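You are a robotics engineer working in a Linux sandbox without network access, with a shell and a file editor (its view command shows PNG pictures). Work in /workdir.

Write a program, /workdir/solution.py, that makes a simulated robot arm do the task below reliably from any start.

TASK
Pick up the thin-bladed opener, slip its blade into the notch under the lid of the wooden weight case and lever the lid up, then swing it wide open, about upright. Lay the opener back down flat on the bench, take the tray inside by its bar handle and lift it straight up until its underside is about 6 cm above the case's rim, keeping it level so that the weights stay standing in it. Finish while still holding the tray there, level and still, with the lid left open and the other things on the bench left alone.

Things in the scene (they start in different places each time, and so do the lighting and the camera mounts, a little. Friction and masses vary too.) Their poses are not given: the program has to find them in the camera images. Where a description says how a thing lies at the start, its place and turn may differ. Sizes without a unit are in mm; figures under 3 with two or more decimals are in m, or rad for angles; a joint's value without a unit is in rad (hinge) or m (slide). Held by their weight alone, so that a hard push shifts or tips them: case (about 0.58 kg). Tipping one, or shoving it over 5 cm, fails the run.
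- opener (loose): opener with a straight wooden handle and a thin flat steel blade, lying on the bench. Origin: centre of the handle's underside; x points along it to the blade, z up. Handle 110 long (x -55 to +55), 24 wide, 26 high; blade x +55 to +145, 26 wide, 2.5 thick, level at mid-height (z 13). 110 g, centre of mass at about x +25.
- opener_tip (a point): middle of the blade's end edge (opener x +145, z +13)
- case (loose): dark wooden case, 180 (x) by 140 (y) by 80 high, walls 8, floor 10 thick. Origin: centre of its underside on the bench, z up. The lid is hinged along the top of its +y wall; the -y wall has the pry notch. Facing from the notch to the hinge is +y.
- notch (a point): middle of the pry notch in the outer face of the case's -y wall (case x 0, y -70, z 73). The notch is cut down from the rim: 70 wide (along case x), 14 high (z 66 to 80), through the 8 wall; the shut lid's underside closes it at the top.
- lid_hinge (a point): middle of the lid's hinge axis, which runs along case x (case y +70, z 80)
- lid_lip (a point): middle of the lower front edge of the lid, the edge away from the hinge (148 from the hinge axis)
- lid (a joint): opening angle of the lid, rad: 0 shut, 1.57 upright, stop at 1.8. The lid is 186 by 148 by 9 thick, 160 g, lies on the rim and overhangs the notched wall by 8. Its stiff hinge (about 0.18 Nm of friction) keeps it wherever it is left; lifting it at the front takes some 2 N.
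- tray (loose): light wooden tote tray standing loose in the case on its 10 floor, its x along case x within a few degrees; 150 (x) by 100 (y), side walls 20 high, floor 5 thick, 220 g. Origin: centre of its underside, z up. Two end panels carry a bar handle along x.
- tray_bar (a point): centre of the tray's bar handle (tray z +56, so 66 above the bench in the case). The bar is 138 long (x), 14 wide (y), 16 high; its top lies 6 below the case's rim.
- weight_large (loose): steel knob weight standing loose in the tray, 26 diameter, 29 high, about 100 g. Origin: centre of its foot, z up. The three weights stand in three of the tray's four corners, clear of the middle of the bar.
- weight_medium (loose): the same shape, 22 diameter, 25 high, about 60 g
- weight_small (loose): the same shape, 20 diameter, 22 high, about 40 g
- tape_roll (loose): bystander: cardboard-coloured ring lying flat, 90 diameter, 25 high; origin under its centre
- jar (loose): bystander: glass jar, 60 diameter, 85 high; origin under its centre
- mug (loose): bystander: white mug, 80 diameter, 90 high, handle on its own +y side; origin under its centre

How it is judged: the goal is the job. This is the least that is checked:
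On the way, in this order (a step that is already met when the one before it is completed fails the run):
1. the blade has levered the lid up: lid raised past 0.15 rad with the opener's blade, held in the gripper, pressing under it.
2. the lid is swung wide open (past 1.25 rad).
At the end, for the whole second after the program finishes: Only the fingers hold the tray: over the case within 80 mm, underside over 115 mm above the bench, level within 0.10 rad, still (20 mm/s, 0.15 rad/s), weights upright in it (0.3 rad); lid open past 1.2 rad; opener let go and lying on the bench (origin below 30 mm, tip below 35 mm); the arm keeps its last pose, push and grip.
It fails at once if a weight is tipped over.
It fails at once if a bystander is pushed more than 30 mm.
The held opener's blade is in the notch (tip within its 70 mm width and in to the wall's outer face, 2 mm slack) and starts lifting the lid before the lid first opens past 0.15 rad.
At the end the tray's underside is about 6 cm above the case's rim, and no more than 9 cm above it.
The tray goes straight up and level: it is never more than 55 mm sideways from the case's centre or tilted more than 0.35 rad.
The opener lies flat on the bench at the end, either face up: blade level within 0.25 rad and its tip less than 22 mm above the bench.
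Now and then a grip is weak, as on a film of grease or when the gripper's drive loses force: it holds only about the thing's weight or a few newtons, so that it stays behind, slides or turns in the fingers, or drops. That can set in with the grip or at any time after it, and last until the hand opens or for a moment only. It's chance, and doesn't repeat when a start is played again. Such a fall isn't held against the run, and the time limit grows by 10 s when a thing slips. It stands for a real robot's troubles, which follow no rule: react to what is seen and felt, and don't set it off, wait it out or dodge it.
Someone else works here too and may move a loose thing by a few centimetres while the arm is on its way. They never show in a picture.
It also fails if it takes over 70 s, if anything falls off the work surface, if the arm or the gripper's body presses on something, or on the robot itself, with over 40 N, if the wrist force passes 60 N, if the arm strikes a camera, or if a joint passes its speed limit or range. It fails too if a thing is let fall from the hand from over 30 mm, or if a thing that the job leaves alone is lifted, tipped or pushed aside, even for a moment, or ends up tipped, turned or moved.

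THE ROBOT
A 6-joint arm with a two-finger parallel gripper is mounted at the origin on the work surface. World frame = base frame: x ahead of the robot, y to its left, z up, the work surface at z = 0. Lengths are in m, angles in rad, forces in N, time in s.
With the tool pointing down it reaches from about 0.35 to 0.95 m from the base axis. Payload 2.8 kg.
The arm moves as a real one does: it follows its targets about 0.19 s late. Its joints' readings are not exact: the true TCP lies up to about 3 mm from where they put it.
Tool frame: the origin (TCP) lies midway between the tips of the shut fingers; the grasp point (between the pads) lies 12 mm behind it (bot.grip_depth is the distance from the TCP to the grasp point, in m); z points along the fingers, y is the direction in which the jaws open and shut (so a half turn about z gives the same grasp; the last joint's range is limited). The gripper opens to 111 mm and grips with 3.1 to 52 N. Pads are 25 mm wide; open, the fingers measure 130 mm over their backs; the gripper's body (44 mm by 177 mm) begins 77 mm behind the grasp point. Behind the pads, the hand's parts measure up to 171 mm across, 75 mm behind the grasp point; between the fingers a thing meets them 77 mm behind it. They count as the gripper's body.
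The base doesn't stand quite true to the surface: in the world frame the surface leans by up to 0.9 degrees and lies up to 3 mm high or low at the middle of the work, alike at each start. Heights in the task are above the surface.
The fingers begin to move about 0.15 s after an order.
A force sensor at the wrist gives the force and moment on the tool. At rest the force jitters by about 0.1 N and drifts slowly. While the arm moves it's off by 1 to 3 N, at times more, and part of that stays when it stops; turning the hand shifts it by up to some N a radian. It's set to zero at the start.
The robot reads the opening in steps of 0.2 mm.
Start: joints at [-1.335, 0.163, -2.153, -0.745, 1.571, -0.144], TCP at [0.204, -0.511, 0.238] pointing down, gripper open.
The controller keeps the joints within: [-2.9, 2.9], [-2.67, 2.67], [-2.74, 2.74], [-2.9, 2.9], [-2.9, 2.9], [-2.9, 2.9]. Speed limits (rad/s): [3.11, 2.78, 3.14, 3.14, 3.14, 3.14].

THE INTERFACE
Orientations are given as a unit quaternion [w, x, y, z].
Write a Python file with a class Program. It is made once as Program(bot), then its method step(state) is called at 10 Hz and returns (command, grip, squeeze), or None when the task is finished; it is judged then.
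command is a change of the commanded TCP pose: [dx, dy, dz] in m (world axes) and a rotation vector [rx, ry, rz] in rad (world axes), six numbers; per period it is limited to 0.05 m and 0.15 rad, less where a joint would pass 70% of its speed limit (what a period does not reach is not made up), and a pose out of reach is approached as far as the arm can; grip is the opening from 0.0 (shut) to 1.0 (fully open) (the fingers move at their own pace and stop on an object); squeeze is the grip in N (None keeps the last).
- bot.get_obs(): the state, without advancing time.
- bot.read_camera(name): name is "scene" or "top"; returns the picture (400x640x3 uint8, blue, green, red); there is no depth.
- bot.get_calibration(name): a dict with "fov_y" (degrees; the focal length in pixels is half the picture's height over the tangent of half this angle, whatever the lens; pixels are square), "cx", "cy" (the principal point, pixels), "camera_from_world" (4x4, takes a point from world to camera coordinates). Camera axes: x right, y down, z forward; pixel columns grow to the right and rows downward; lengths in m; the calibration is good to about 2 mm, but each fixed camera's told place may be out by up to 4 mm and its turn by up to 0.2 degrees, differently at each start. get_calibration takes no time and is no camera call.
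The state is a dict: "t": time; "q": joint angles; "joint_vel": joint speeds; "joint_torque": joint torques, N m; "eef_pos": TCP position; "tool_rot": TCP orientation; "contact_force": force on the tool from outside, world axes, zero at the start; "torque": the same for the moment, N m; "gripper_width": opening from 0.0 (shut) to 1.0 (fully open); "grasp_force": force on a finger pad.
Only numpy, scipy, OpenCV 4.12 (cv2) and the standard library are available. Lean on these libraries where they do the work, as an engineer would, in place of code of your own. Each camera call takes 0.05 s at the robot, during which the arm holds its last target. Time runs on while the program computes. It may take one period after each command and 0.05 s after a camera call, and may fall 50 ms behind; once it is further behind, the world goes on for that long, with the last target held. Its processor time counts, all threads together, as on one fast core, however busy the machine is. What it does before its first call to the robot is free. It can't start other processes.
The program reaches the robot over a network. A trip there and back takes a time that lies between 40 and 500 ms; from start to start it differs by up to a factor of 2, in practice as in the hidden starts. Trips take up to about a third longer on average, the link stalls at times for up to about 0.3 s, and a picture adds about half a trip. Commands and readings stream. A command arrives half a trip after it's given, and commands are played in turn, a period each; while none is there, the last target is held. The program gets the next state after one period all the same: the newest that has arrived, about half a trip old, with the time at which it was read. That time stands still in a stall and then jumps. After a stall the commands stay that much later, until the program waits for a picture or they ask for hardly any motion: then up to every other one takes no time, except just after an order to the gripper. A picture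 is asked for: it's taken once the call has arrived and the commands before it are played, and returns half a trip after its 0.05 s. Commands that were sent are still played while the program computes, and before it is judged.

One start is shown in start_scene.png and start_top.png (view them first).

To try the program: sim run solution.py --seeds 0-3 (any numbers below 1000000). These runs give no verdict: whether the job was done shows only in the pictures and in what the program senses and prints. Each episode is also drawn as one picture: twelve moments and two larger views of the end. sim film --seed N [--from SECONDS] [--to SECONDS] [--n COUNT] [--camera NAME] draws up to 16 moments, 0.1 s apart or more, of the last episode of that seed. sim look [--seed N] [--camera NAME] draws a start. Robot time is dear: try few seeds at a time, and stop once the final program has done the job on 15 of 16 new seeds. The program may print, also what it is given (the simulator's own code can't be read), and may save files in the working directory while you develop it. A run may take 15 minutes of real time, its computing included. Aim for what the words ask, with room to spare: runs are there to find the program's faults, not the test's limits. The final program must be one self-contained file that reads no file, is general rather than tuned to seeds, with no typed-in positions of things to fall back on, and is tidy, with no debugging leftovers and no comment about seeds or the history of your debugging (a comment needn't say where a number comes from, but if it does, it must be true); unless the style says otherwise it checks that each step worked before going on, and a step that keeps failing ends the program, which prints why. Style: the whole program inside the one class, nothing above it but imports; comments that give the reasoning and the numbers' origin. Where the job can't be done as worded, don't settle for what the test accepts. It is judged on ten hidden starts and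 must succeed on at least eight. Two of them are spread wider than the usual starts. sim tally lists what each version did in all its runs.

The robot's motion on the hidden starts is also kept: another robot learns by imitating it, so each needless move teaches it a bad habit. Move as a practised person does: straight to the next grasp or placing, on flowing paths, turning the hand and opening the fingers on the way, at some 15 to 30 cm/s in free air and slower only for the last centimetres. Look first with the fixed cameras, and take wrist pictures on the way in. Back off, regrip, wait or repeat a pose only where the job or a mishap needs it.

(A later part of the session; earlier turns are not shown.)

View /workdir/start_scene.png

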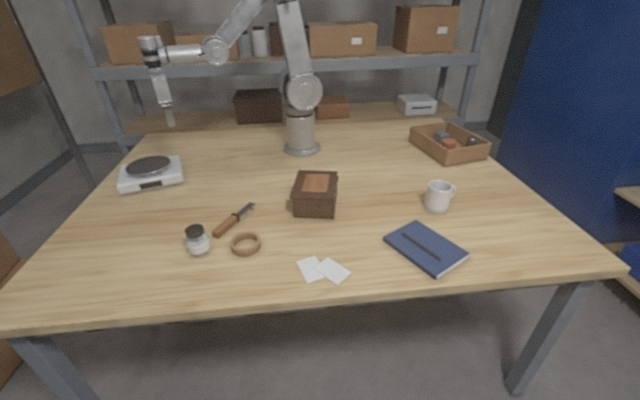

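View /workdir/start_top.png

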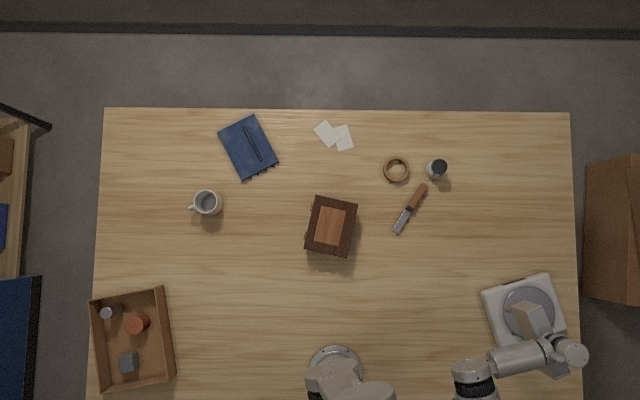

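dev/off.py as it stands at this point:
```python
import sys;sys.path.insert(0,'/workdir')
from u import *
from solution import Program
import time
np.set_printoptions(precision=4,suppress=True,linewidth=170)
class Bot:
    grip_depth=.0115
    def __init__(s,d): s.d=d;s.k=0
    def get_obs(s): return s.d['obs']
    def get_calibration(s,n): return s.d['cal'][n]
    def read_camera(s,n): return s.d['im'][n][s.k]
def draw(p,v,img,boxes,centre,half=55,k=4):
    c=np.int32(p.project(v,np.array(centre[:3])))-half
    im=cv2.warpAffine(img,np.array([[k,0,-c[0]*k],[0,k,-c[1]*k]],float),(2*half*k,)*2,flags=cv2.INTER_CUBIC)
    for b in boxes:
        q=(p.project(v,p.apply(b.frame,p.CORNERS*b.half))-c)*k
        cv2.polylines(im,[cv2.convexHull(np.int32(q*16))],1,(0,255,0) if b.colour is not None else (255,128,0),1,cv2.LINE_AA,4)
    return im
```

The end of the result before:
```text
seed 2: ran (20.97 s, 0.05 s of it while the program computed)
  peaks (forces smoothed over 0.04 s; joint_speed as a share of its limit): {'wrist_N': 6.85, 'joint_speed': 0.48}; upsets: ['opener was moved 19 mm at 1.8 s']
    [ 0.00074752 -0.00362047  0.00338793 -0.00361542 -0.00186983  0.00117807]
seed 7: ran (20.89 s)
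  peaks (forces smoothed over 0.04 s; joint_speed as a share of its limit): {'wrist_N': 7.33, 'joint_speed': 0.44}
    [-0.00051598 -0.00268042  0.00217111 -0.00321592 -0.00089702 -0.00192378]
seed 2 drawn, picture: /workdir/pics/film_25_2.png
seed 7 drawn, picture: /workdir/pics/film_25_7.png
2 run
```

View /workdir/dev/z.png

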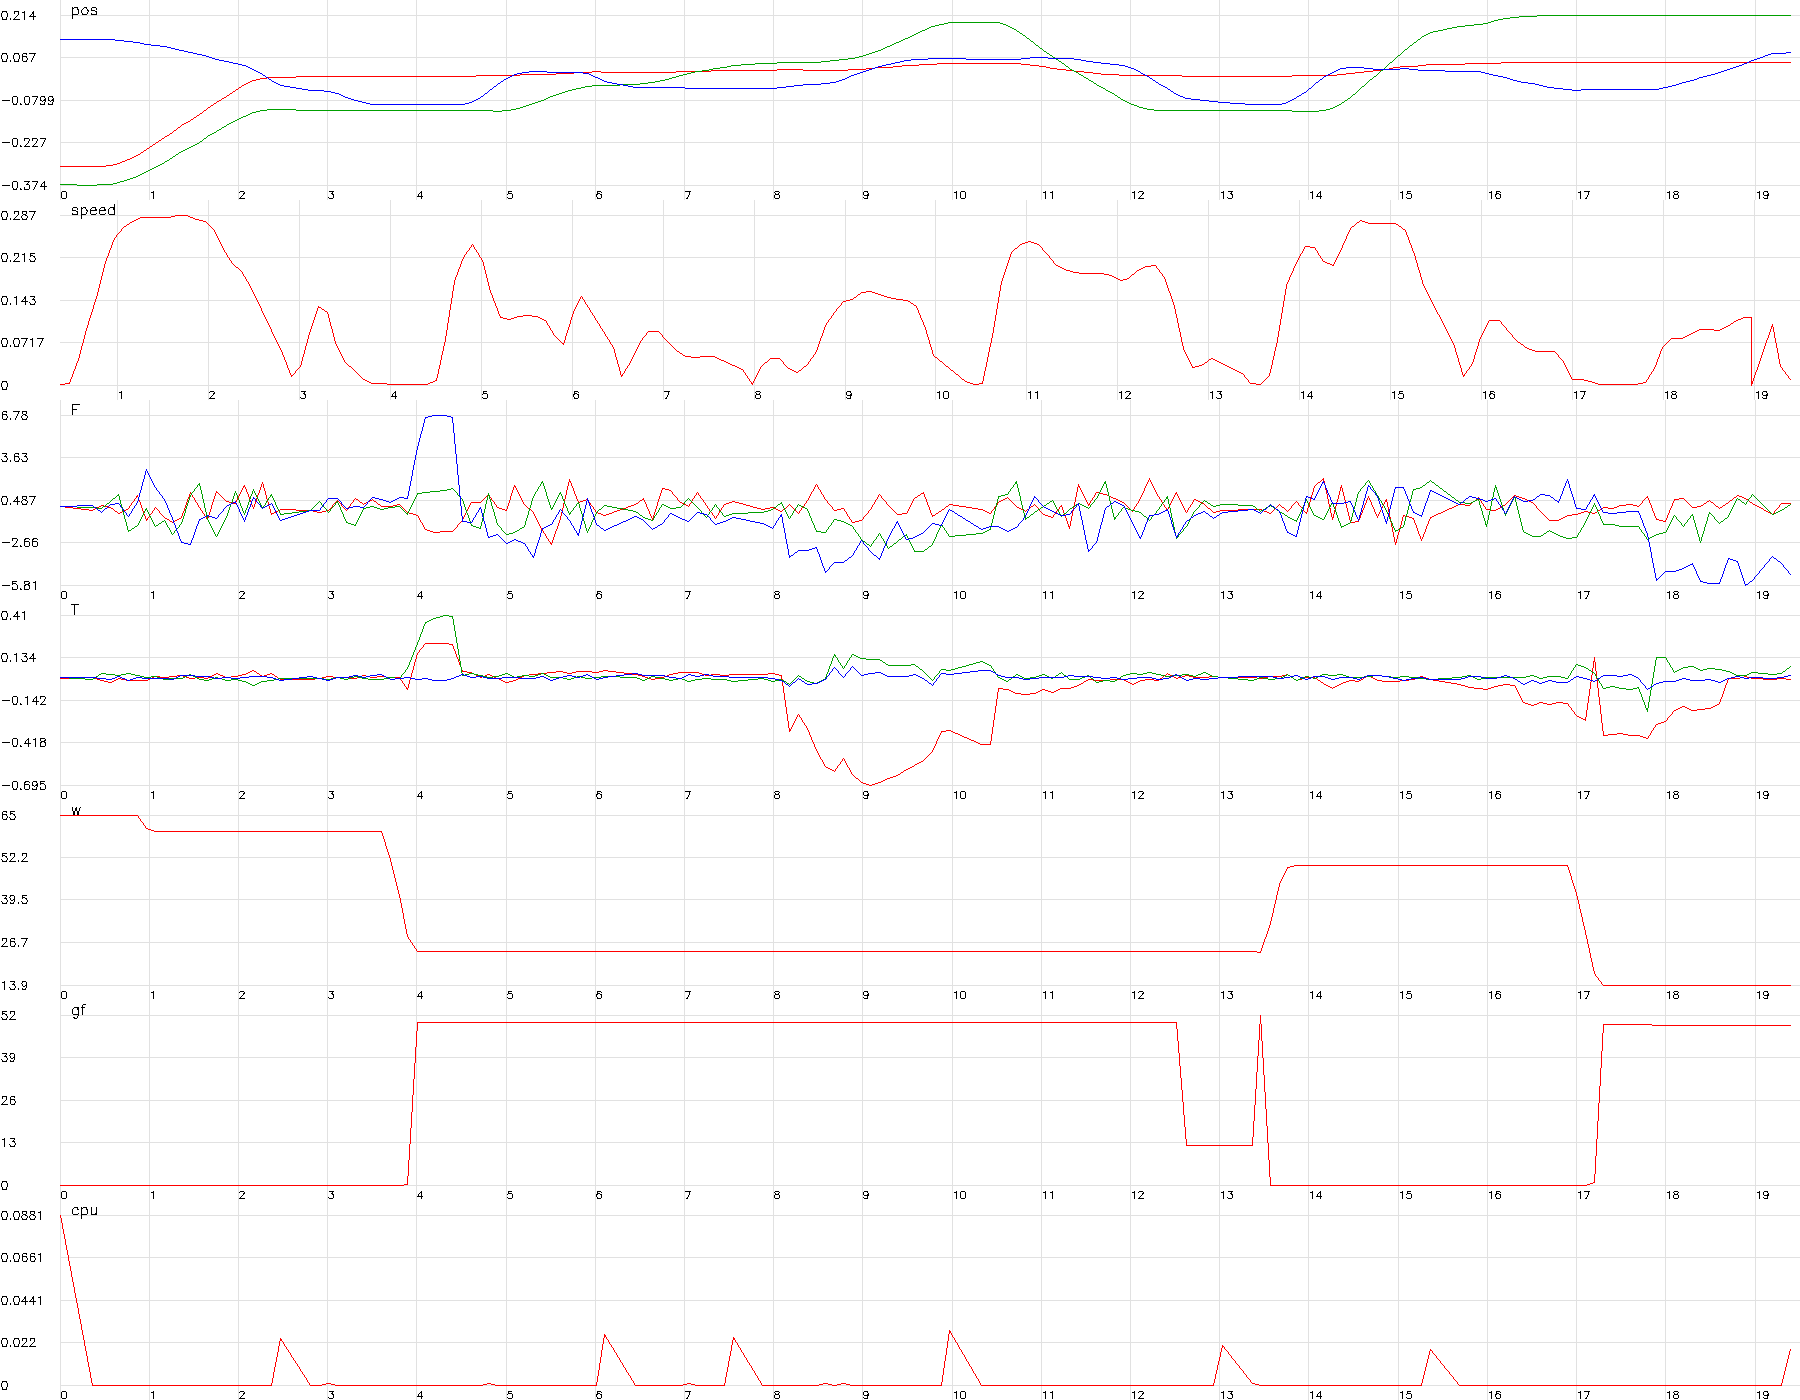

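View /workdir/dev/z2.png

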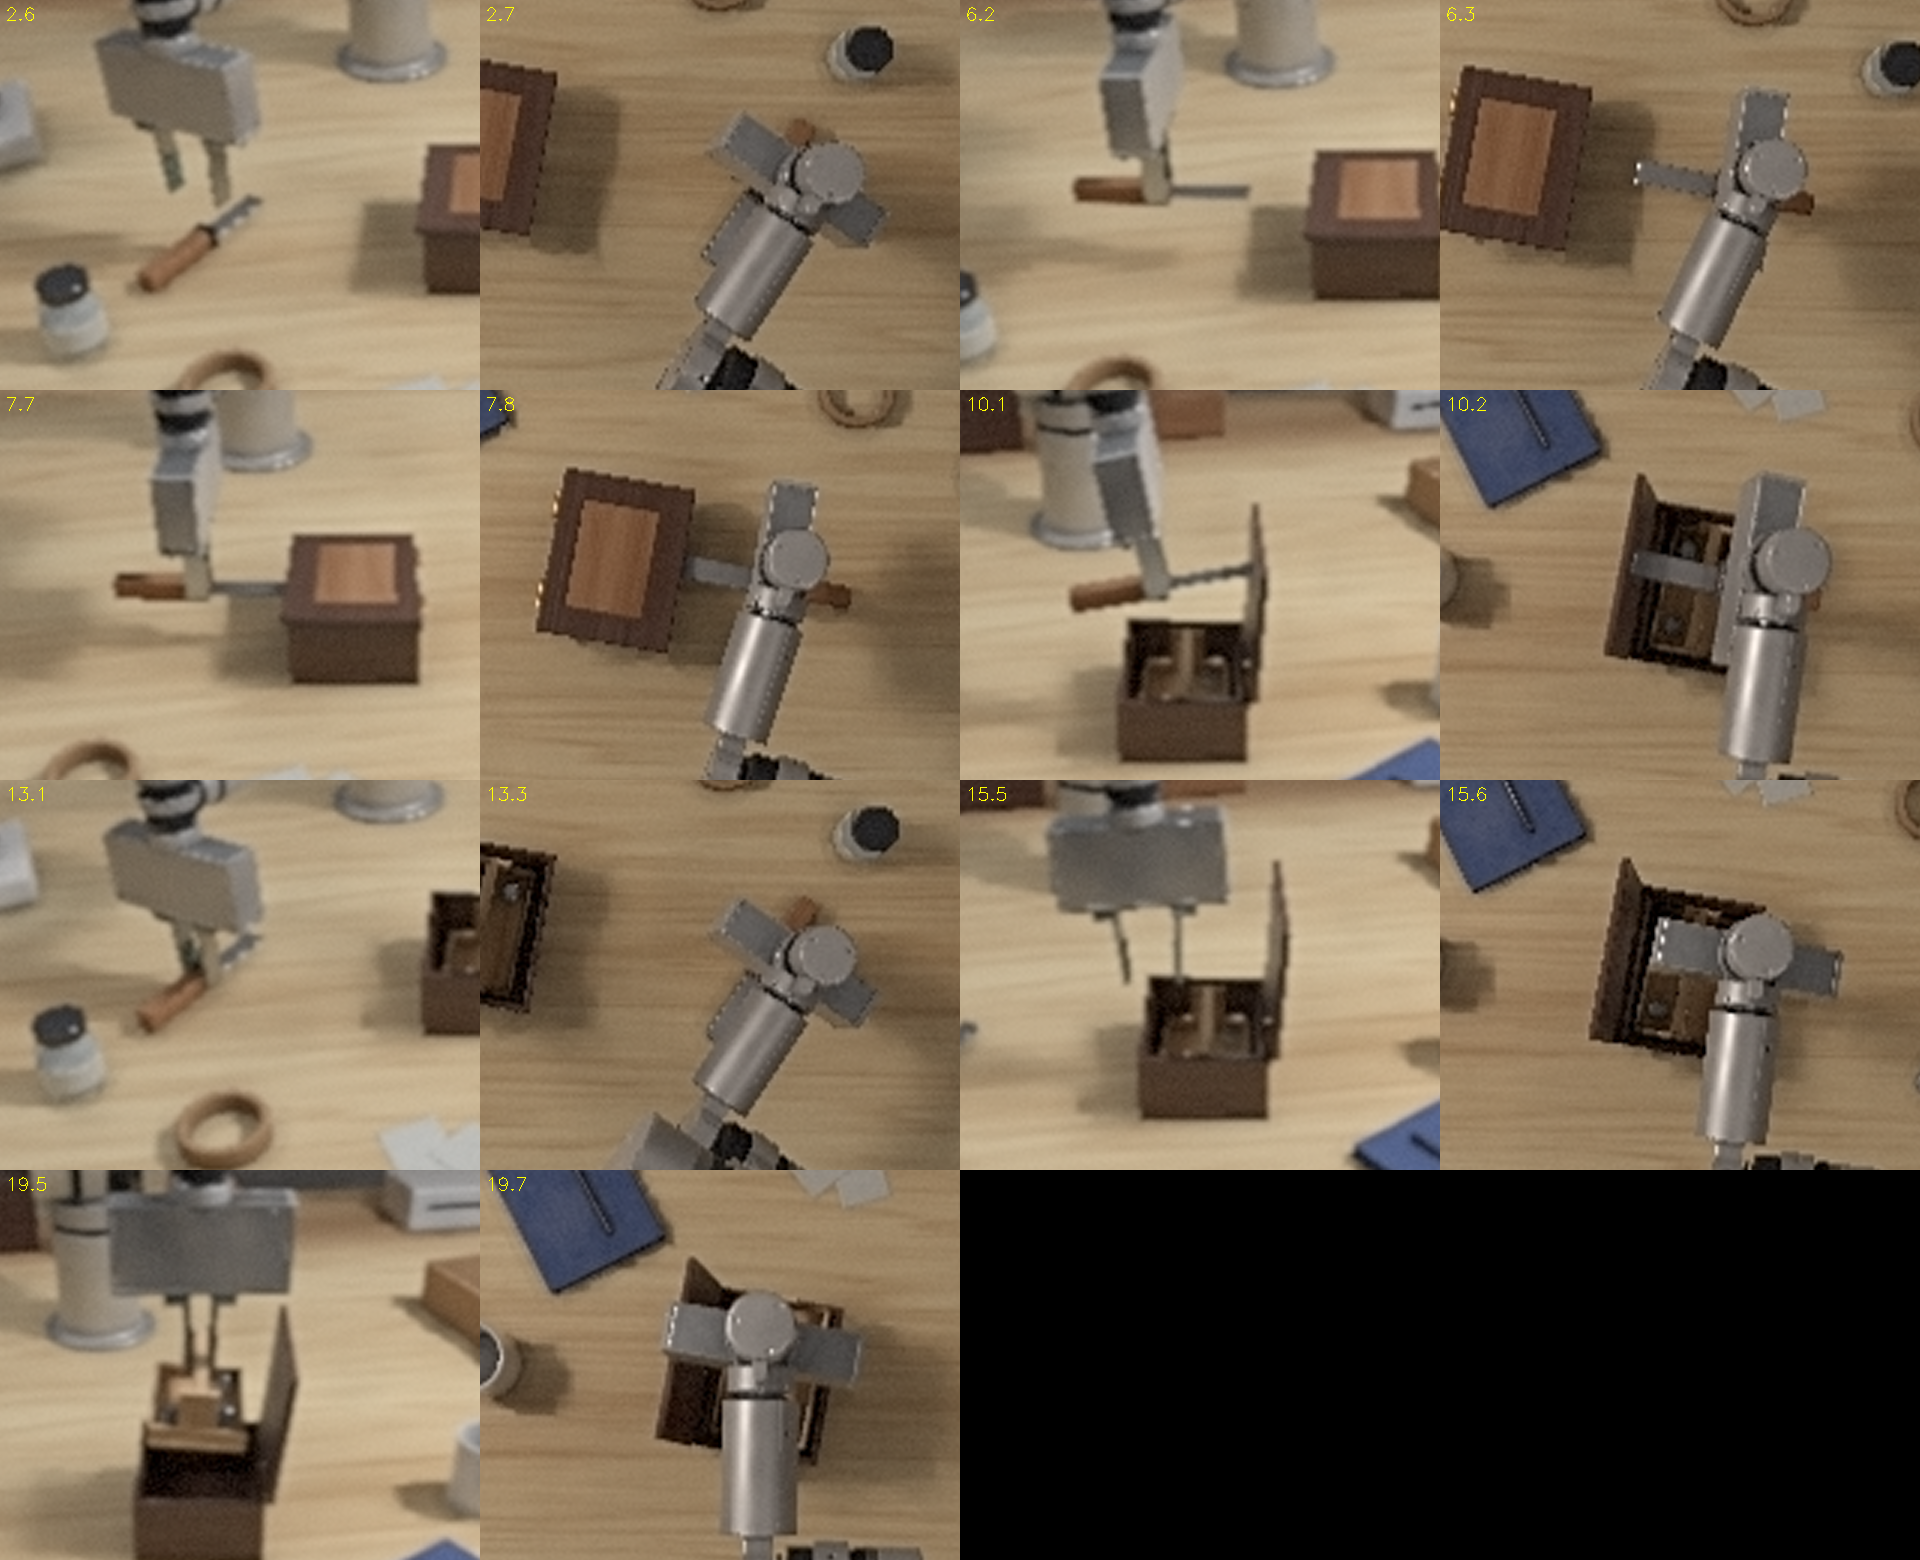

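```bash
cd /workdir/dev; cat > t2.py <<'E'
from off import *
o=[]
for s in (2,7):
    S=[r for r in rd(s) if r[0]=='shot']
    b=Bot({'obs':S[0][4],'cal':{r[1]:r[3] for r in S[:2]},'im':{r[1]:[r[2]] for r in S[:2]}})
    p=Program(b);c=p.find_case([p.look('top'),p.look('scene')])
    for i in (10,11,14,15):
        _,n,im,cal,st=S[i];b.d={'obs':st,'cal':{n:cal},'im':{n:[im]}}
        v=p.look(n);c[6]=1.7
        c2,q=p.fit([v],p.case_boxes,c,[.003,.003,0,.02,0,0,.1]);print(s,i,c2-c,q)
        im=np.uint8(255*(im/255.)**.6)
        o.append(draw(p,v,im,[],c[:3]+[0,0,.12],40,6))
cv2.imwrite('z.png',grid(o,4))
E
python3 t2.py
```

View /workdir/dev/z.png

View /workdir/pics/film_25_7.png

```text
2 10 [ 0.0014 -0.      0.     -0.0057  0.      0.     -0.105 ] 0.9662823
2 11 [ 0.0006  0.0006  0.      0.002   0.      0.     -0.0995] 0.8902399
2 14 [ 0.     -0.0001  0.     -0.0037  0.      0.     -0.0191] 0.8871148
2 15 [ 0.0011 -0.0015  0.      0.0107  0.      0.     -0.0011] 1.0
7 10 [ 0.0005 -0.0001  0.     -0.0202  0.      0.      0.0077] 0.94312525
7 11 [-0.0011 -0.002   0.     -0.0058  0.      0.      0.0355] 0.88917005
7 14 [ 0.0007 -0.0002  0.     -0.0195  0.      0.      0.0082] 0.8330599
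7 15 [-0.0003  0.0001  0.     -0.0076  0.      0.      0.017 ] 0.90386754
```

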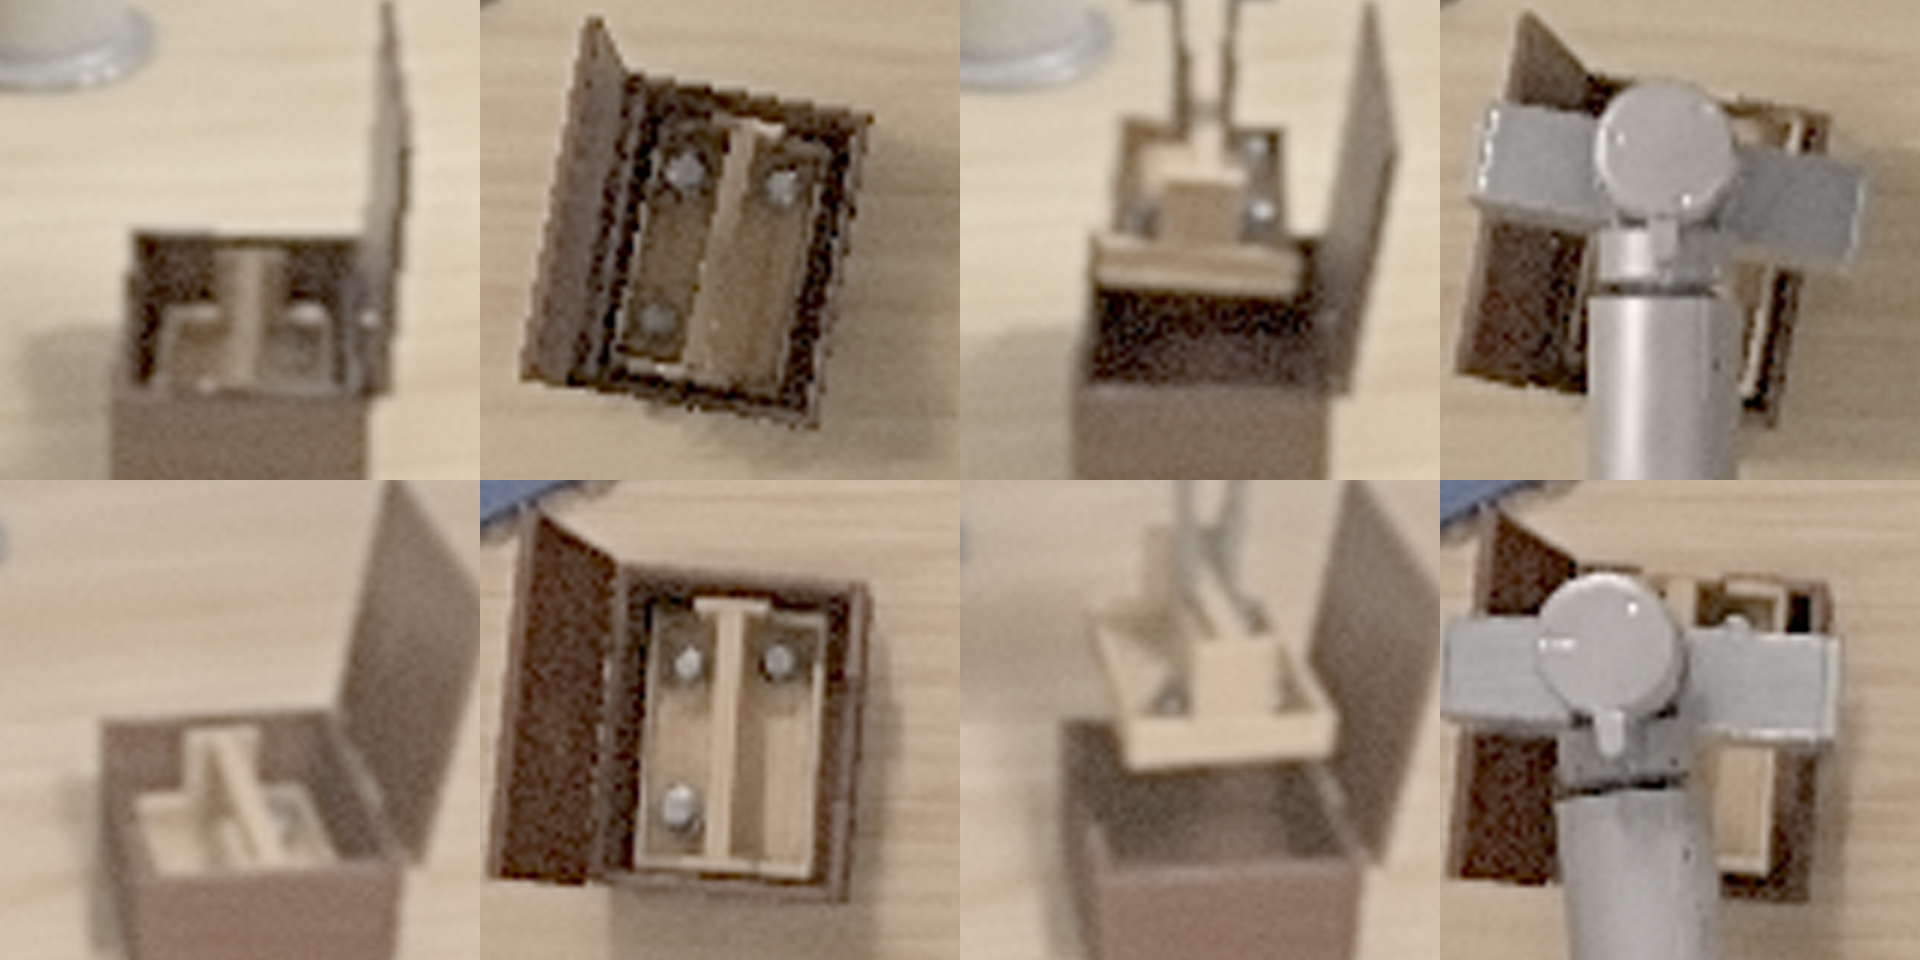

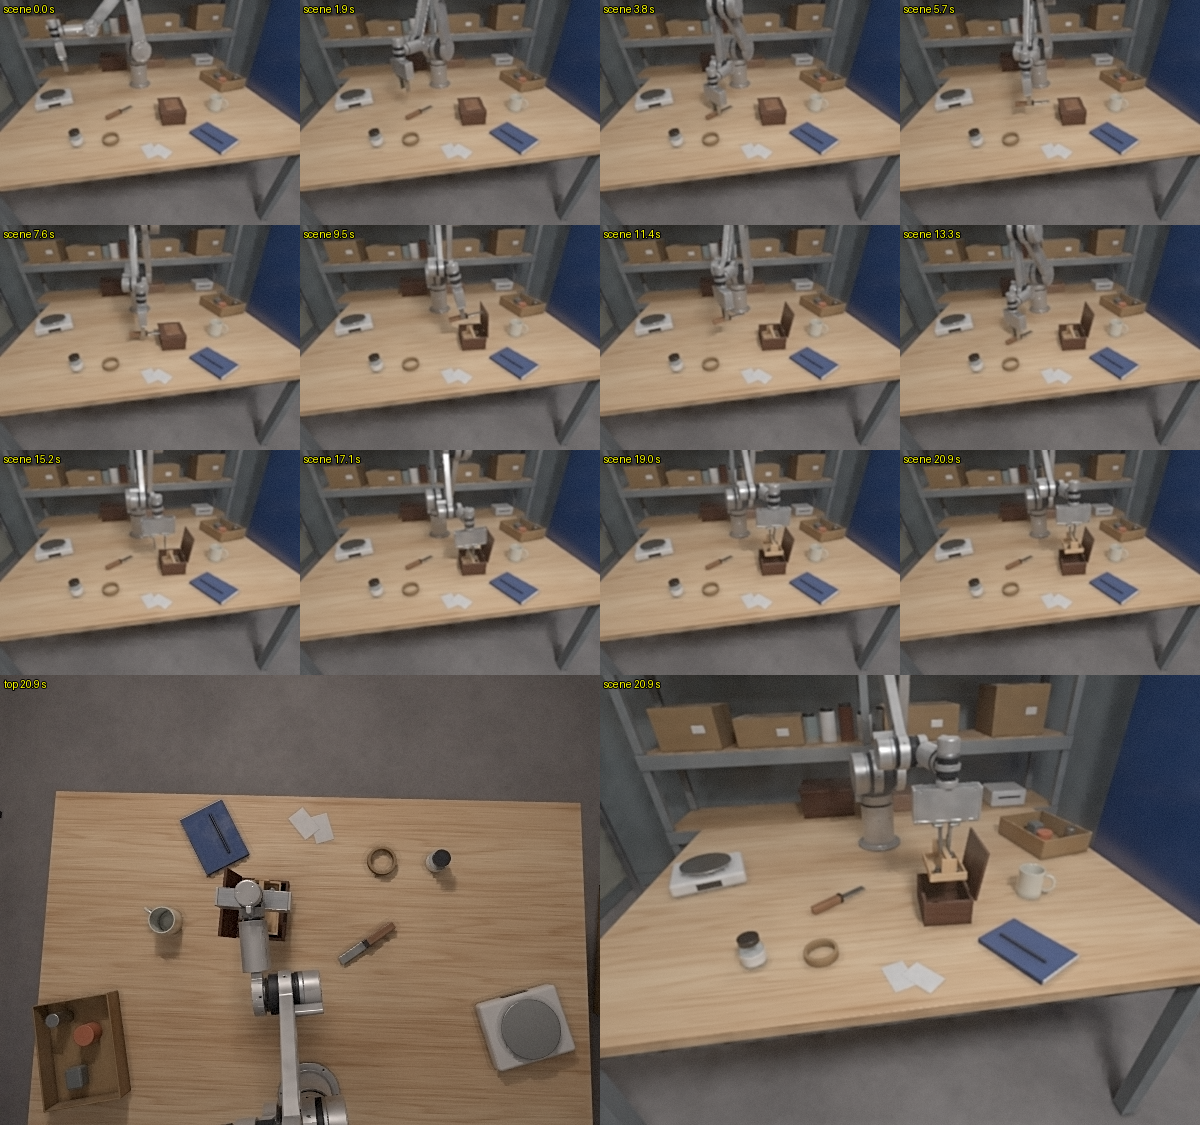

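```bash
cd /workdir/dev; cat > t3.py <<'E'
from off import *
for s in (2,7):
    R=rd(s);S=[r for r in R if r[0]=='shot']
    b=Bot({'obs':S[0][4],'cal':{r[1]:r[3] for r in S[:2]},'im':{r[1]:[r[2]] for r in S[:2]}})
    p=Program(b);c=p.find_case([p.look('top'),p.look('scene')])
    def views(i):
        o=[]
        for _,n,im,cal,st in S[i:i+2]:
            b.d={'obs':st,'cal':{n:cal},'im':{n:[im]}};v=p.look(n);v.hand=p.hand_pose();o.append(v)
        return o
    for i in (4,6,8,10):
        vs=views(i);print(' moved between',(vs[1].hand-vs[0].hand)*1000)
        H=p.frame(p.hand_pose())@np.linalg.inv(p.frame([*p.HOLD,np.pi,0,0]))
        m=lambda d:p.opener_boxes(p.pose_of(H@p.frame([.022,0,.016,0,0,0])@p.frame(d)@p.frame([-.022,0,-.016,0,0,0])))
        print(s,i,p.fit(vs,m,np.zeros(6),[.01,.003,.003,0,.1,0]))
    if s==7:
      for r in R:
        if r[0]=='step' and 2.4<r[1]['t']<20:
            p.state=r[1];print('%.2f'%r[1]['t'],((p.hand_pose()-r[2])*1000).round(1),(p.hand_pose()[2]*1000).round(1),r[1]['torque'].round(2),r[1]['contact_force'].round(1),round(p.width()*1000,1),round(r[1]['grasp_force'],1))
E
python3 t3.py
```

```text
 moved between [-1.1322  2.0787 -5.7322  0.7913  0.089  -2.7919]
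2 4 (array([-0.0154, -0.0075,  0.0124,  0.    ,  0.0211,  0.    ]), np.float32(0.56775934))
 moved between [ 0.3939  2.7055 -0.0351  0.3537 -0.003  -0.0832]
2 6 (array([-0.0007, -0.0075, -0.0011,  0.    ,  0.0363,  0.    ]), np.float32(0.44106543))
 moved between [ 0.3869  0.1015  0.0407 -0.8456 -0.0022  0.9153]
2 8 (array([-0.0155, -0.0057,  0.0014,  0.    ,  0.0042,  0.    ]), np.float32(0.6225575))
 moved between [ 0.5684 -0.3769 -2.0524  0.0118 -0.8071 -0.0234]
2 10 (array([-0.022 , -0.0056, -0.0004,  0.    ,  0.0341,  0.    ]), np.float32(0.7303203))
 moved between [ 0.5876  1.5077 -4.8774  0.8687 -0.2195  0.7988]
7 4 (array([-0.0059, -0.0006,  0.0098,  0.    ,  0.0336,  0.    ]), np.float32(0.3845821))
 moved between [ 0.1134  2.8237  0.0059  0.3983 -0.0147  0.0458]
7 6 (array([-0.0027, -0.0009, -0.0024,  0.    ,  0.0147,  0.    ]), np.float32(0.43523082))
 moved between [ 0.4056  0.1623  0.1924 -0.7021  0.0425  1.1444]
7 8 (array([-0.0027,  0.0019, -0.0013,  0.    ,  0.0289,  0.    ]), np.float32(0.58028805))
 moved between [-0.2324 -0.0723 -2.6061 -0.0354  0.7133 -1.0326]
7 10 (array([-0.0048, -0.0028,  0.0036,  0.    ,  0.0229,  0.    ]), np.float32(0.5436409))
2.42 [ 0.7  0.1 27.   2.1 -4.3  3.4] 80.9 [ 0.01 -0.   -0.01] [-0.3  1.2 -0.1] 59.9 0.0
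2.77 [ 1.   0.  16.   1.4 -4.6  2. ] 60.5 [-0.   -0.    0.01] [0.3 0.2 0.3] 59.9 0.0
2.88 [ 1.3 -0.2 29.3  1.4 -6.2  2.4] 60.0 [-0.   -0.01 -0.  ] [-0.   0.2  0.3] 59.9 0.0
2.98 [ 1.5 -0.3 36.8  1.3 -7.2  2.8] 56.8 [ 0.02 -0.   -0.02] [-0.6 -0.3  0.5] 59.9 0.0
3.08 [ 0.8  0.1 33.6  1.4 -5.6  1.9] 48.2 [-0.   -0.   -0.01] [ 1.2 -0.5 -0.8] 59.9 0.0
3.17 [-1.4  1.5 25.1  1.4  0.8 -0.9] 35.0 [ 0.02 -0.01 -0.01] [ 1.  -1.   0.2] 59.9 0.0
3.27 [-3.9  3.  15.3  1.4  8.  -4.2] 22.3 [-0.    0.01  0.  ] [ 0.6 -1.2 -0.7] 59.9 0.0
3.38 [-3.4  2.7  8.   1.5  7.5 -4. ] 15.0 [-0.   -0.02  0.  ] [ 0.1 -0.2  0.8] 59.9 0.0
3.48 [-1.5  1.6  4.3  1.4  3.  -2. ] 11.3 [-0.    0.    0.02] [-0.3  0.3 -0.4] 59.9 0.0
3.58 [-0.6  1.1  2.   1.5  0.8 -0.9] 9.0 [ 0.01  0.01 -0.01] [-0.6  0.8 -0.4] 59.9 0.0
3.67 [-0.1  0.8  1.1  1.4 -0.4 -0.4] 8.1 [0.01 0.01 0.01] [-0.4 -0.  -0.2] 52.4 0.0
3.77 [ 0.4  0.5  1.3  1.4 -1.9  0.2] 8.3 [-0.01  0.01  0.  ] [-0.2 -0.1 -0.4] 40.7 0.0
3.88 [ 0.6  0.2  1.4  1.4 -2.7 -0. ] 8.4 [-0.01  0.02 -0.01] [-0.3 -0.2 -0.2] 28.5 0.0
3.98 [ 0.7  0.1  1.3  1.4 -3.1 -0.1] 8.3 [ 0.16  0.26 -0.  ] [-1.2  0.7  3.8] 23.9 49.9
4.08 [ 0.8  0.1  1.4  1.4 -3.6  0.1] 8.4 [ 0.26  0.41 -0.02] [-1.9  1.4  6.8] 23.9 49.9
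4.17 [ 0.8  0.1 -1.9  1.4 -3.6  0.1] 8.3 [ 0.28  0.39 -0.  ] [-2.   1.5  7. ] 23.9 49.9
4.28 [  0.8   0.  -11.4   1.3  -3.6   0.1] 8.3 [ 0.29  0.41 -0.01] [-1.7  1.5  6.8] 23.9 49.9
4.38 [  0.8   0.1 -27.4   1.4  -3.5   0. ] 8.3 [ 0.29  0.42 -0.  ] [-2.   1.4  6.9] 23.9 49.9
4.47 [  0.6   0.1 -48.7   1.3  -2.   -0.6] 9.1 [ 0.01  0.01 -0.02] [ 0.3  0.4 -2.3] 23.9 49.9
4.58 [  0.2  -1.4 -65.8  10.7   1.2  -2.1] 15.9 [0.02 0.02 0.  ] [-0.6  1.  -1.5] 23.9 49.9
4.67 [ -1.9  -7.4 -70.3  46.7  -1.9  -0.7] 31.2 [ 0.   -0.01  0.02] [-0.8 -0.8 -1.7] 23.9 49.9
4.78 [ -7.7 -16.4 -62.6 106.8  -3.   -0.2] 51.4 [0.02 0.03 0.  ] [-0.5  1.5 -1.9] 23.9 49.9
4.88 [-16.9 -29.5 -45.5 181.8  -5.2   0.8] 74.3 [-0.04  0.   -0.01] [-1.3 -1.  -1.9] 23.9 49.9
4.97 [-27.7 -41.  -25.8 252.8  -4.8   0.9] 94.2 [0.   0.06 0.02] [0.2 0.6 0.5] 23.9 49.9
5.08 [-33.  -48.8 -10.3 302.6  -7.9   3.3] 109.7 [-0.03  0.01 -0.01] [-0.3  1.3  0.7] 23.9 49.9
5.17 [-35.2 -52.1  -2.  325.3  -8.3   4.7] 118.0 [-0.03  0.   -0.01] [ 1.1 -3.1 -1.6] 23.9 49.9
5.28 [-33.7 -49.6   3.9 309.8  -6.3   4.4] 120.6 [ 0.01  0.01 -0.  ] [ 0.1 -1.6 -1.9] 23.9 49.9
5.38 [-27.3 -42.1  15.8 255.2  -7.4   7.8] 123.5 [ 0.01  0.   -0.01] [ 0.9 -2.2 -1.7] 23.9 49.9
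5.47 [-17.9 -30.5  30.5 173.4  -7.4  10.4] 124.3 [ 0.02 -0.01 -0.01] [ 0.5  1.  -0.7] 23.9 49.9
5.58 [ -9.4 -18.8  41.4  94.   -5.6   9.7] 121.2 [ 0.02 -0.04 -0.01] [ 0.9  0.6 -1.7] 23.9 49.9
5.67 [ -5.1 -10.3  42.   40.9  -2.6   3.2] 112.2 [ 0.04 -0.02 -0.01] [ 0.4 -0.8 -1.7] 23.9 49.9
5.78 [-2.  -6.4 33.6 13.1 -2.4  3.1] 100.6 [ 0.02 -0.02 -0.  ] [-1.4  0.1 -0.4] 23.9 49.9
5.88 [-1.4 -8.2 19.9  1.1 -1.5  0. ] 86.9 [ 0.01 -0.02  0.  ] [0.1 0.3 0.1] 23.9 49.9
6.22 [ -0.2 -13.7   2.2  -1.8  -1.8   1. ] 69.2 [ 0.01 -0.    0.01] [-0.4  0.2 -1. ] 23.9 49.9
6.33 [  0.  -22.2   2.6  -1.3  -2.3   2.9] 69.6 [-0.02 -0.    0.  ] [-0.1 -0.3 -0.7] 23.9 49.9
6.42 [  0.3 -28.4   2.5  -1.7  -2.4   3.7] 69.5 [-0.02  0.01  0.01] [ 0.  -0.2 -0.7] 23.9 49.9
6.53 [  1.3 -29.    2.6  -1.3  -2.7   4.8] 69.6 [-0.02 -0.01 -0.01] [-0.1 -0.1 -1.2] 23.9 49.9
6.62 [  1.8 -25.    2.4  -0.3  -2.6   4.9] 69.4 [ 0.   -0.02 -0.  ] [ 1.1 -1.5  0.3] 23.9 49.9
6.72 [  0.8 -20.3   1.5   0.6  -2.    2.3] 68.5 [ 0.   -0.01  0.  ] [-0.9 -0.7 -1.7] 23.9 49.9
6.83 [  0.2 -17.3   0.9   1.2  -1.7   0.9] 67.9 [ 0.02 -0.02  0.02] [-0.1 -0.9 -1.3] 23.9 49.9
6.92 [ -0.1 -16.2   0.7   0.9  -1.6   0.2] 67.7 [-0.01 -0.   -0.01] [-0.2 -0.7 -0.9] 23.9 49.9
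7.03 [ -0.4 -16.    0.5   0.3  -1.5  -0.2] 67.5 [-0.   -0.01 -0.01] [-0.2  0.1 -0.5] 23.9 49.9
7.12 [ -0.5 -16.1   0.4  -0.1  -1.4  -0.5] 67.4 [ 0.01 -0.01 -0.  ] [-0.5 -0.1 -0.9] 23.9 49.9
7.22 [ -0.6 -14.2   0.3  -0.1  -1.4  -0.8] 67.3 [-0.    0.01 -0.  ] [-0.3 -0.3 -0.2] 23.9 49.9
7.33 [ -0.4  -9.5  -2.4  -0.2 -10.6  -0.9] 67.2 [-0.    0.02  0.01] [ 0.3  0.6 -1.2] 23.9 49.9
7.67 [ -0.1  -1.1  -7.3   0.2 -32.4  -0.9] 67.3 [ 0.01 -0.    0.01] [ 0.5 -0.1 -1. ] 23.9 49.9
7.78 [ -0.1  -2.  -10.4   0.1 -61.4  -0.9] 67.2 [ 0.   -0.01 -0.01] [ 0.  -0.3 -0.7] 23.9 49.9
7.88 [  0.2  -1.2 -11.6   1.  -83.2   0.3] 68.3 [-0.02 -0.03 -0.02] [ 0.5  0.1 -0.4] 23.9 49.9
7.97 [ -0.5  -0.4 -10.6   5.7 -94.2  -2.3] 71.6 [-0.4  -0.12 -0.06] [-0.  -0.2 -2.9] 23.9 49.9
8.07 [  -0.5   -2.9   -8.7    4.9 -105.    -0.6] 76.5 [-0.31  0.02  0.02] [-0.7  0.9 -3. ] 23.9 49.9
8.18 [  -0.9   -7.4  -10.7    2.4 -114.8   -0.3] 79.8 [-0.39 -0.02 -0.02] [-0.6  0.1 -4.5] 23.9 49.9
8.28 [ -2.  -11.  -18.9   0.5 -87.7  -2.6] 81.5 [-0.52 -0.09 -0.06] [ 0.7 -1.  -4.1] 23.9 49.9
8.38 [ -3.4 -15.4 -29.3  -0.8 -53.   -5.8] 83.6 [-0.65 -0.06 -0.07] [ 0.4 -1.3 -5.5] 23.9 49.9
8.47 [ -5.2 -20.4 -36.9  -2.7 -23.7  -9.8] 87.5 [-0.74  0.   -0.04] [-0.9 -0.6 -4.7] 23.9 49.9
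8.57 [ -4.8 -27.  -38.6  -3.1  -9.2  -8.7] 96.3 [-0.64  0.02  0.01] [ 0.3  0.2 -3.5] 23.9 49.9
8.68 [ -4.3 -34.8 -36.2  -7.3  -4.4  -6.2] 108.0 [-0.73  0.08  0.04] [-0.3 -1.2 -3.8] 23.9 49.9
8.78 [ -3.9 -39.6 -32.1  -7.9  -2.9  -4. ] 120.1 [-0.74  0.1   0.07] [-0.7 -3.1 -2. ] 23.9 49.9
8.88 [ -3.6 -43.2 -27.4  -8.1  -2.4  -2.7] 131.1 [-0.77  0.09  0.04] [ 0.7 -3.3 -2.2] 23.9 49.9
8.97 [ -2.8 -44.9 -22.2  -6.6  -2.   -1.3] 141.3 [-0.73  0.05  0.02] [ 0.6 -1.5 -1.9] 23.9 49.9
9.07 [ -2.2 -45.6 -16.8  -3.8  -1.8  -0.2] 149.9 [-0.71  0.01 -0.03] [ 0.2 -1.4 -1.7] 23.9 49.9
9.18 [ -1.9 -46.  -11.5  -1.7  -1.6   0. ] 156.8 [-0.64  0.   -0.01] [ 1.6 -2.4 -2.8] 23.9 49.9
9.28 [ -1.8 -46.2  -6.1  -0.5  -1.4   0.3] 162.2 [-0.62  0.03 -0.04] [ 0.1 -2.6 -3.4] 23.9 49.9
9.38 [ -1.5 -41.6  -1.4   0.1  -1.3   0.4] 165.9 [-0.55 -0.01 -0.06] [-0.9 -1.8 -0.7] 23.9 49.9
9.47 [ -1.1 -30.6   1.3   0.2  -1.4   0.4] 168.3 [-0.56 -0.03 -0.09] [-0.4 -2.8 -2.9] 23.9 49.9
9.57 [ -1.  -17.3   3.3   1.1  -1.4   0.5] 170.2 [-0.47 -0.02 -0.05] [ 0.5 -0.3 -1.3] 23.9 49.9
9.68 [-1.2 -7.4  3.   1.8 -1.3 -1.2] 170.0 [-0.38 -0.02 -0.05] [ 0.  -0.6 -0.5] 23.9 49.9
9.78 [-0.6  1.   1.5  1.7  1.5 -1.5] 168.6 [-0.33  0.01 -0.01] [-0.2 -1.3 -1.1] 23.9 49.9
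10.12 [ 0.6 13.1  0.1 -0.7 10.  -0.8] 167.6 [-0.41  0.04  0.02] [-0.1 -1.1 -0.8] 23.9 49.9
10.22 [ 1.4 30.3 -0.5 -0.6 24.1 -0.7] 167.7 [-0.4   0.02  0.03] [-0.3 -1.4 -1.1] 23.9 49.9
10.32 [ 2.5 53.5 -1.4  4.1 43.3  0.5] 167.7 [-0.1   0.02 -0.01] [-0.4  0.8 -1.4] 23.9 49.9
10.43 [ 5.3 69.9 -2.3  5.2 54.4  4. ] 167.6 [-0.08 -0.03 -0.01] [ 0.6  0.7 -0.3] 23.9 49.9
10.53 [  9.   78.2  -1.2 -15.   59.7   4.5] 168.5 [-0.13 -0.04  0.  ] [-0.  -1.4  0.3] 23.9 49.9
10.62 [ 13.2  81.2   2.2 -55.5  60.3   6.1] 170.5 [-0.12 -0.01 -0.  ] [-1.7 -0.6  1.2] 23.9 49.9
10.72 [  19.2   81.7    6.8 -110.6   56.9    8.8] 172.2 [-0.11 -0.   -0.02] [-2.7  1.5  0.6] 23.9 49.9
10.82 [  25.4   79.9   10.9 -172.3   50.6    9.5] 172.2 [-0.11 -0.01  0.01] [0.1 0.6 0.6] 23.9 49.9
10.93 [  30.2   77.4   14.  -220.2   44.6   10. ] 171.0 [-0.09 -0.04  0.01] [ 1.8  0.4 -2.3] 23.9 49.9
11.03 [  32.1   75.7   15.1 -249.2   41.4    6.5] 167.7 [-0.06 -0.02  0.01] [ 2.9  1.1 -0.1] 23.9 49.9
11.12 [  31.6   75.1   14.3 -262.8   42.1   -0.2] 162.7 [-0.07  0.   -0.  ] [-1.6  1.3 -3.9] 23.9 49.9
11.22 [  32.3   74.6   15.6 -267.3   41.     1.1] 159.1 [-0.04 -0.02 -0.  ] [-2.5 -0.4 -1.2] 23.9 49.9
11.32 [  31.4   70.5   24.1 -255.2   36.7    4.1] 156.7 [-0.05 -0.01  0.  ] [-0.5 -0.9 -1.1] 23.9 49.9
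11.37 [  32.8   72.8   41.  -264.4   36.4    6. ] 156.1 [-0.04  0.    0.01] [-0.9  2.  -2.7] 23.9 49.9
11.37 [  34.9   78.1   62.3 -283.9   39.3    6. ] 156.1 [-0.04  0.    0.01] [-0.9  2.  -2.7] 23.9 49.9
11.37 [  35.2   78.9   82.7 -286.9   39.8    6. ] 156.1 [-0.04  0.    0.01] [-0.9  2.  -2.7] 23.9 49.9
11.72 [ 10.6  19.9  83.6 -83.2   9.3   2.5] 137.0 [-0.01  0.03 -0.  ] [-0.7 -0.6 -1.6] 23.9 49.9
11.82 [ 10.3  13.8  98.7 -56.2  -2.5   7.2] 134.7 [ 0.04 -0.01 -0.  ] [ 0.1 -0.5 -1.5] 23.9 49.9
11.93 [  8.8   5.7  97.8 -29.9 -12.3   9.3] 123.4 [-0.03  0.03  0.01] [ 1.3 -0.6  0.5] 23.9 49.9
12.03 [  6.3   0.6  81.2 -13.8 -11.3   7. ] 103.2 [-0.03  0.02 -0.01] [-0.9  0.5 -0.9] 23.9 49.9
12.12 [ 4.7 -1.4 61.5 -6.1 -8.1  4.6] 81.4 [-0.01  0.02 -0.  ] [0.4 0.5 0. ] 23.9 49.9
12.22 [ 4.  -1.9 44.4 -2.5 -6.1  3.5] 61.0 [-0.   -0.03 -0.  ] [ 1.1  0.3 -0.1] 23.9 49.9
12.32 [ 2.2 -1.1 29.6 -1.2 -1.5  1.4] 43.0 [ 0.01 -0.01  0.01] [-0.1  0.7 -1.8] 23.9 49.9
12.43 [ 0.2  0.  20.3 -0.6  3.2 -0.8] 30.4 [ 0.03  0.02 -0.  ] [-0.2 -0.4 -2.2] 23.9 10.0
12.53 [-0.1  0.2 16.9 -0.3  2.1 -0.3] 24.9 [ 0.03 -0.01  0.02] [-0.1 -0.1 -1.5] 23.9 10.0
12.62 [ 0.1 -0.2 14.5 -0.1 -1.7  0.4] 22.5 [ 0.01 -0.01  0.01] [ 0.4  1.1 -0.8] 23.9 10.0
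13.16 [-0.2 -0.3 -2.7 -0.  -1.  -0.8] 8.7 [ 0.01 -0.01  0.  ] [-0.1 -0.  -0.8] 23.9 10.0
13.26 [  0.   -0.5 -12.6  -0.1  -1.6  -0.4] 8.8 [0.   0.01 0.  ] [-0.   0.  -0.9] 23.9 50.0
13.36 [  0.1  -0.5 -29.2  -0.1  -1.7  -0.4] 8.8 [ 0.01 -0.01 -0.01] [-0.2  0.2  0.1] 31.4 0.0
13.46 [  0.4  -0.7 -50.5  -0.1  -2.   -0.2] 10.5 [-0.   -0.01 -0.  ] [ 0.6  0.1 -0.7] 43.1 0.0
13.56 [  1.2  -1.5 -67.1  -0.9  -0.3  -1.1] 18.3 [0.03 0.01 0.01] [-0.2 -1.2 -2.1] 49.1 0.0
13.66 [  1.7  -7.4 -74.6 -15.7  -3.3  -1.1] 34.2 [ 0.   -0.02 -0.  ] [-0.8 -1.7 -2.1] 50.0 0.0
13.76 [ -0.6 -18.5 -69.7 -48.4  -4.5  -3.4] 55.2 [0.01 0.01 0.01] [ 1.2 -1.9 -0.9] 50.0 0.0
13.86 [  -4.9  -35.9  -54.4 -100.    -6.8   -7. ] 79.2 [-0.01 -0.01  0.  ] [ 0.1  0.  -1.9] 50.0 0.0
13.96 [ -12.   -57.   -32.7 -163.1   -8.6  -12.7] 102.0 [-0.03  0.03  0.  ] [-1.  -0.4 -0.6] 50.0 0.0
14.06 [ -17.7  -72.5  -13.9 -210.5  -10.6  -18.6] 119.9 [-0.04  0.04 -0.  ] [-1.3 -1.2  0.8] 50.0 0.0
14.16 [ -19.8  -81.8   -1.5 -238.4  -12.6  -20.3] 131.3 [-0.04  0.02 -0.01] [-1.4  0.1  1.1] 50.0 0.0
14.26 [ -20.4  -85.7    3.7 -250.5  -12.2  -21.8] 135.5 [-0.02  0.02 -0.  ] [-2.  -1.8  1.1] 50.0 0.0
14.36 [ -20.8  -86.8    4.9 -254.8   -9.9  -23.2] 135.7 [-0.03  0.02 -0.01] [ 0.3 -1.4 -1. ] 50.0 0.0
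14.46 [ -21.   -87.1    6.6 -256.1  -10.2  -23.5] 136.3 [-0.01  0.02 -0.01] [-0.8 -1.2 -1. ] 50.0 0.0
14.56 [ -20.7  -87.2    7.6 -256.4  -10.7  -23.6] 136.4 [-0.02  0.03  0.01] [ 0.5  1.6 -2.2] 50.0 0.0
14.66 [ -20.4  -87.3    7.6 -256.6  -10.4  -23.9] 135.3 [-0.02  0.01 -0.  ] [-1.7  1.1 -1.2] 50.0 0.0
14.76 [ -19.3  -86.7    8.  -254.1  -12.7  -23.5] 134.8 [-0.03  0.02  0.02] [0.2 0.7 0.5] 50.0 0.0
14.86 [ -17.6  -82.     8.  -239.5  -13.4  -22.3] 134.0 [-0.03  0.03  0.  ] [1.9 1.4 2.1] 50.0 0.0
14.96 [ -14.4  -71.2    7.6 -206.3  -13.3  -19.8] 133.1 [-0.04  0.01 -0.01] [ 0.3 -1.2  2. ] 50.0 0.0
15.06 [  -9.6  -53.9    6.9 -153.5  -13.1  -15.4] 132.1 [-0.    0.01  0.01] [ 1.3 -0.5  1.2] 50.0 0.0
15.16 [  -5.9  -39.7    6.1 -110.8  -12.7  -12. ] 131.1 [ 0.01 -0.02  0.01] [ 0.8  1.8 -0.2] 50.0 0.0
15.22 [ -3.7 -32.6   7.4 -82.4 -11.8  -9.2] 130.5 [-0.02  0.01  0.03] [1.5 0.6 0.4] 50.0 0.0
15.62 [ -0.3 -11.9   8.9  -3.5  -2.7  -1. ] 126.1 [-0.03  0.01 -0.  ] [-0.9 -0.3 -0.4] 50.0 0.0
15.72 [ -0.6 -19.8  15.7  -1.5  -2.3  -0.7] 125.8 [-0.05  0.    0.  ] [ 0.3 -0.5 -0.1] 50.0 0.0
15.82 [ -1.9 -23.9  20.5   0.7   2.7  -1. ] 122.8 [-0.07  0.02  0.01] [ 0.1 -0.3 -0.3] 50.0 0.0
15.92 [ -1.6 -22.1  23.6   0.    2.   -0.8] 118.3 [-0.06 -0.    0.01] [ 0.1 -0.1  0. ] 50.0 0.0
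16.02 [ -1.2 -16.6  23.8   0.6   1.6  -0.7] 111.4 [-0.05 -0.    0.01] [-2.2  0.2  1. ] 50.0 0.0
16.12 [ -1.1 -10.6  22.2   1.4   2.2  -0.6] 103.5 [-0.03 -0.    0.  ] [-0.4  0.9  0.8] 50.0 0.0
16.22 [-0.9 -6.2 20.4  1.6  2.  -0.6] 95.9 [-0.04  0.02  0.02] [-0.5 -0.2 -1. ] 50.0 0.0
16.32 [-0.6 -3.8 19.3  1.1  1.2 -0.4] 89.2 [-0.04  0.01  0.01] [-0.6 -0.  -0.7] 50.0 0.0
16.42 [-0.3 -2.8 19.   0.5  0.2 -0.3] 83.1 [-0.05  0.01 -0.  ] [-0.1 -0.1  0.1] 50.0 0.0
16.52 [-0.1 -2.3 16.6  0.  -0.7 -0.1] 77.6 [-0.05  0.   -0.01] [0.1 0.  0.9] 50.0 0.0
16.62 [ 0.2 -1.6 11.1 -0.2 -1.5 -0. ] 72.1 [-0.04  0.01  0.01] [ 0.1 -0.1 -0.6] 50.0 0.0
16.72 [ 0.  -1.   5.6 -0.2 -0.9 -0.1] 66.6 [-0.05 -0.   -0.01] [0.3 0.3 0.1] 50.0 0.0
16.82 [-0.4 -0.7  1.5 -0.3  0.7 -0.3] 62.5 [-0.07  0.   -0.  ] [0.5 0.2 0.1] 50.0 0.0
16.92 [-0.3 -0.5  0.5 -0.2  0.2 -0.3] 61.5 [-0.06  0.02 -0.  ] [-0.5  0.1 -0.2] 42.4 0.0
17.02 [ 0.2 -0.4  0.8 -0.2 -1.5  0. ] 61.8 [-0.05  0.    0.  ] [-0.1 -0.4  0.3] 30.7 0.0
17.12 [ 0.4 -0.2  1.   0.1 -2.4  0.3] 62.0 [ 0.2 -0.   0. ] [-0.1  1.2  1. ] 18.3 0.5
17.22 [ 0.4 -0.2  1.1  0.1 -2.6  0.1] 62.1 [-0.46  0.11  0.02] [-0.5 -1.3  2.5] 13.7 49.8
17.32 [ 0.4 -0.3  1.1 -0.  -2.5  0.1] 62.1 [-0.44  0.11  0.02] [-0.6 -1.3  2.2] 13.7 49.8
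17.42 [ 0.4 -0.3 -1.8 -0.  -2.6  3.1] 62.1 [-0.43 -0.06 -0.01] [ 0.1 -1.   3. ] 13.9 41.6
17.52 [ 0.5 -0.2 -6.4  0.1 -2.7  8. ] 62.1 [-0.42 -0.06 -0.03] [ 0.1 -1.   2.8] 13.9 41.4
17.62 [  0.4  -0.3 -11.2  -0.1  -2.6  13. ] 62.1 [-0.42 -0.07  0.02] [ 0.3 -0.8  3.1] 13.9 41.4
17.72 [  0.2  -0.4 -16.9  -0.9  -1.7  17.9] 62.2 [-0.28 -0.27  0.02] [ 1.6 -0.   1. ] 13.9 41.4
17.82 [ -1.5  -0.6 -22.5  -0.6   4.3  20.5] 64.1 [-0.39  0.    0.02] [ 0.1 -0.8 -3.5] 13.7 41.3
17.92 [ -1.1  -0.2 -25.3  -0.1   2.8  27.1] 70.3 [-0.13 -0.    0.01] [ 0.7  1.  -4.4] 13.7 50.0
18.02 [ -0.1  -0.2 -26.9  -0.2  -0.5  31.7] 77.9 [-0.12 -0.03  0.  ] [ 0.9 -0.4 -2.4] 13.7 50.0
18.12 [ -0.   -0.3 -28.6  -0.1  -0.8  34.3] 85.4 [-0.12  0.01  0.  ] [-0.4  0.2 -4.5] 13.7 50.0
18.22 [  0.1  -0.3 -29.2  -0.2  -1.2  35.2] 94.1 [-0.11  0.02 -0.  ] [ 0.7 -0.8 -3.3] 13.7 50.0
18.32 [  0.3  -0.2 -29.9   0.   -2.1  31.9] 103.4 [-0.09 -0.01 -0.02] [-1.1 -0.1 -4.2] 13.7 50.0
18.42 [  0.3  -0.2 -31.8   0.1  -2.4  22.5] 112.7 [-0.08  0.    0.01] [-0.5  0.3 -3.8] 13.7 50.0
18.52 [  0.3  -0.1 -33.8   0.2  -2.3  12.6] 122.0 [-0.06  0.01  0.  ] [ 0.6  0.  -3.4] 13.7 50.0
18.62 [  0.1  -0.  -35.5   0.4  -1.7   5.7] 131.7 [-0.04 -0.02  0.01] [ 0.7 -0.  -5.1] 13.7 50.0
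18.72 [  0.1   0.  -36.1   0.5  -1.7   2.3] 142.4 [-0.03 -0.01 -0.  ] [-0.8  0.2 -4.1] 13.7 50.0
18.82 [  0.1  -0.  -34.1   0.4  -2.    1. ] 153.7 [-0.03 -0.01  0.02] [ 1.   0.2 -2.5] 13.7 50.0
18.92 [  0.2  -0.1 -25.8   0.3  -2.4   0.5] 165.2 [-0.05  0.03  0.01] [-1.   1.1 -2.5] 13.7 50.0
19.02 [  0.3  -0.1 -14.6   0.3  -3.1   0.5] 176.4 [-0.02  0.01  0.01] [ 0.9  0.8 -5.1] 13.7 50.0
19.12 [ 0.6 -0.1 -5.   0.3 -5.2  0.7] 186.0 [-0.04 -0.01  0.  ] [ 1.8 -0.  -3.8] 13.7 50.0
19.22 [ 0.6 -0.1 -0.   0.2 -5.7  0.7] 191.0 [-0.02 -0.   -0.  ] [ 0.8 -0.5 -3.8] 13.7 50.0
19.32 [ 0.2 -0.2  0.4  0.3 -2.8  0.1] 191.4 [-0.02 -0.01 -0.  ] [ 0.  -0.2 -4.3] 13.7 50.0
```

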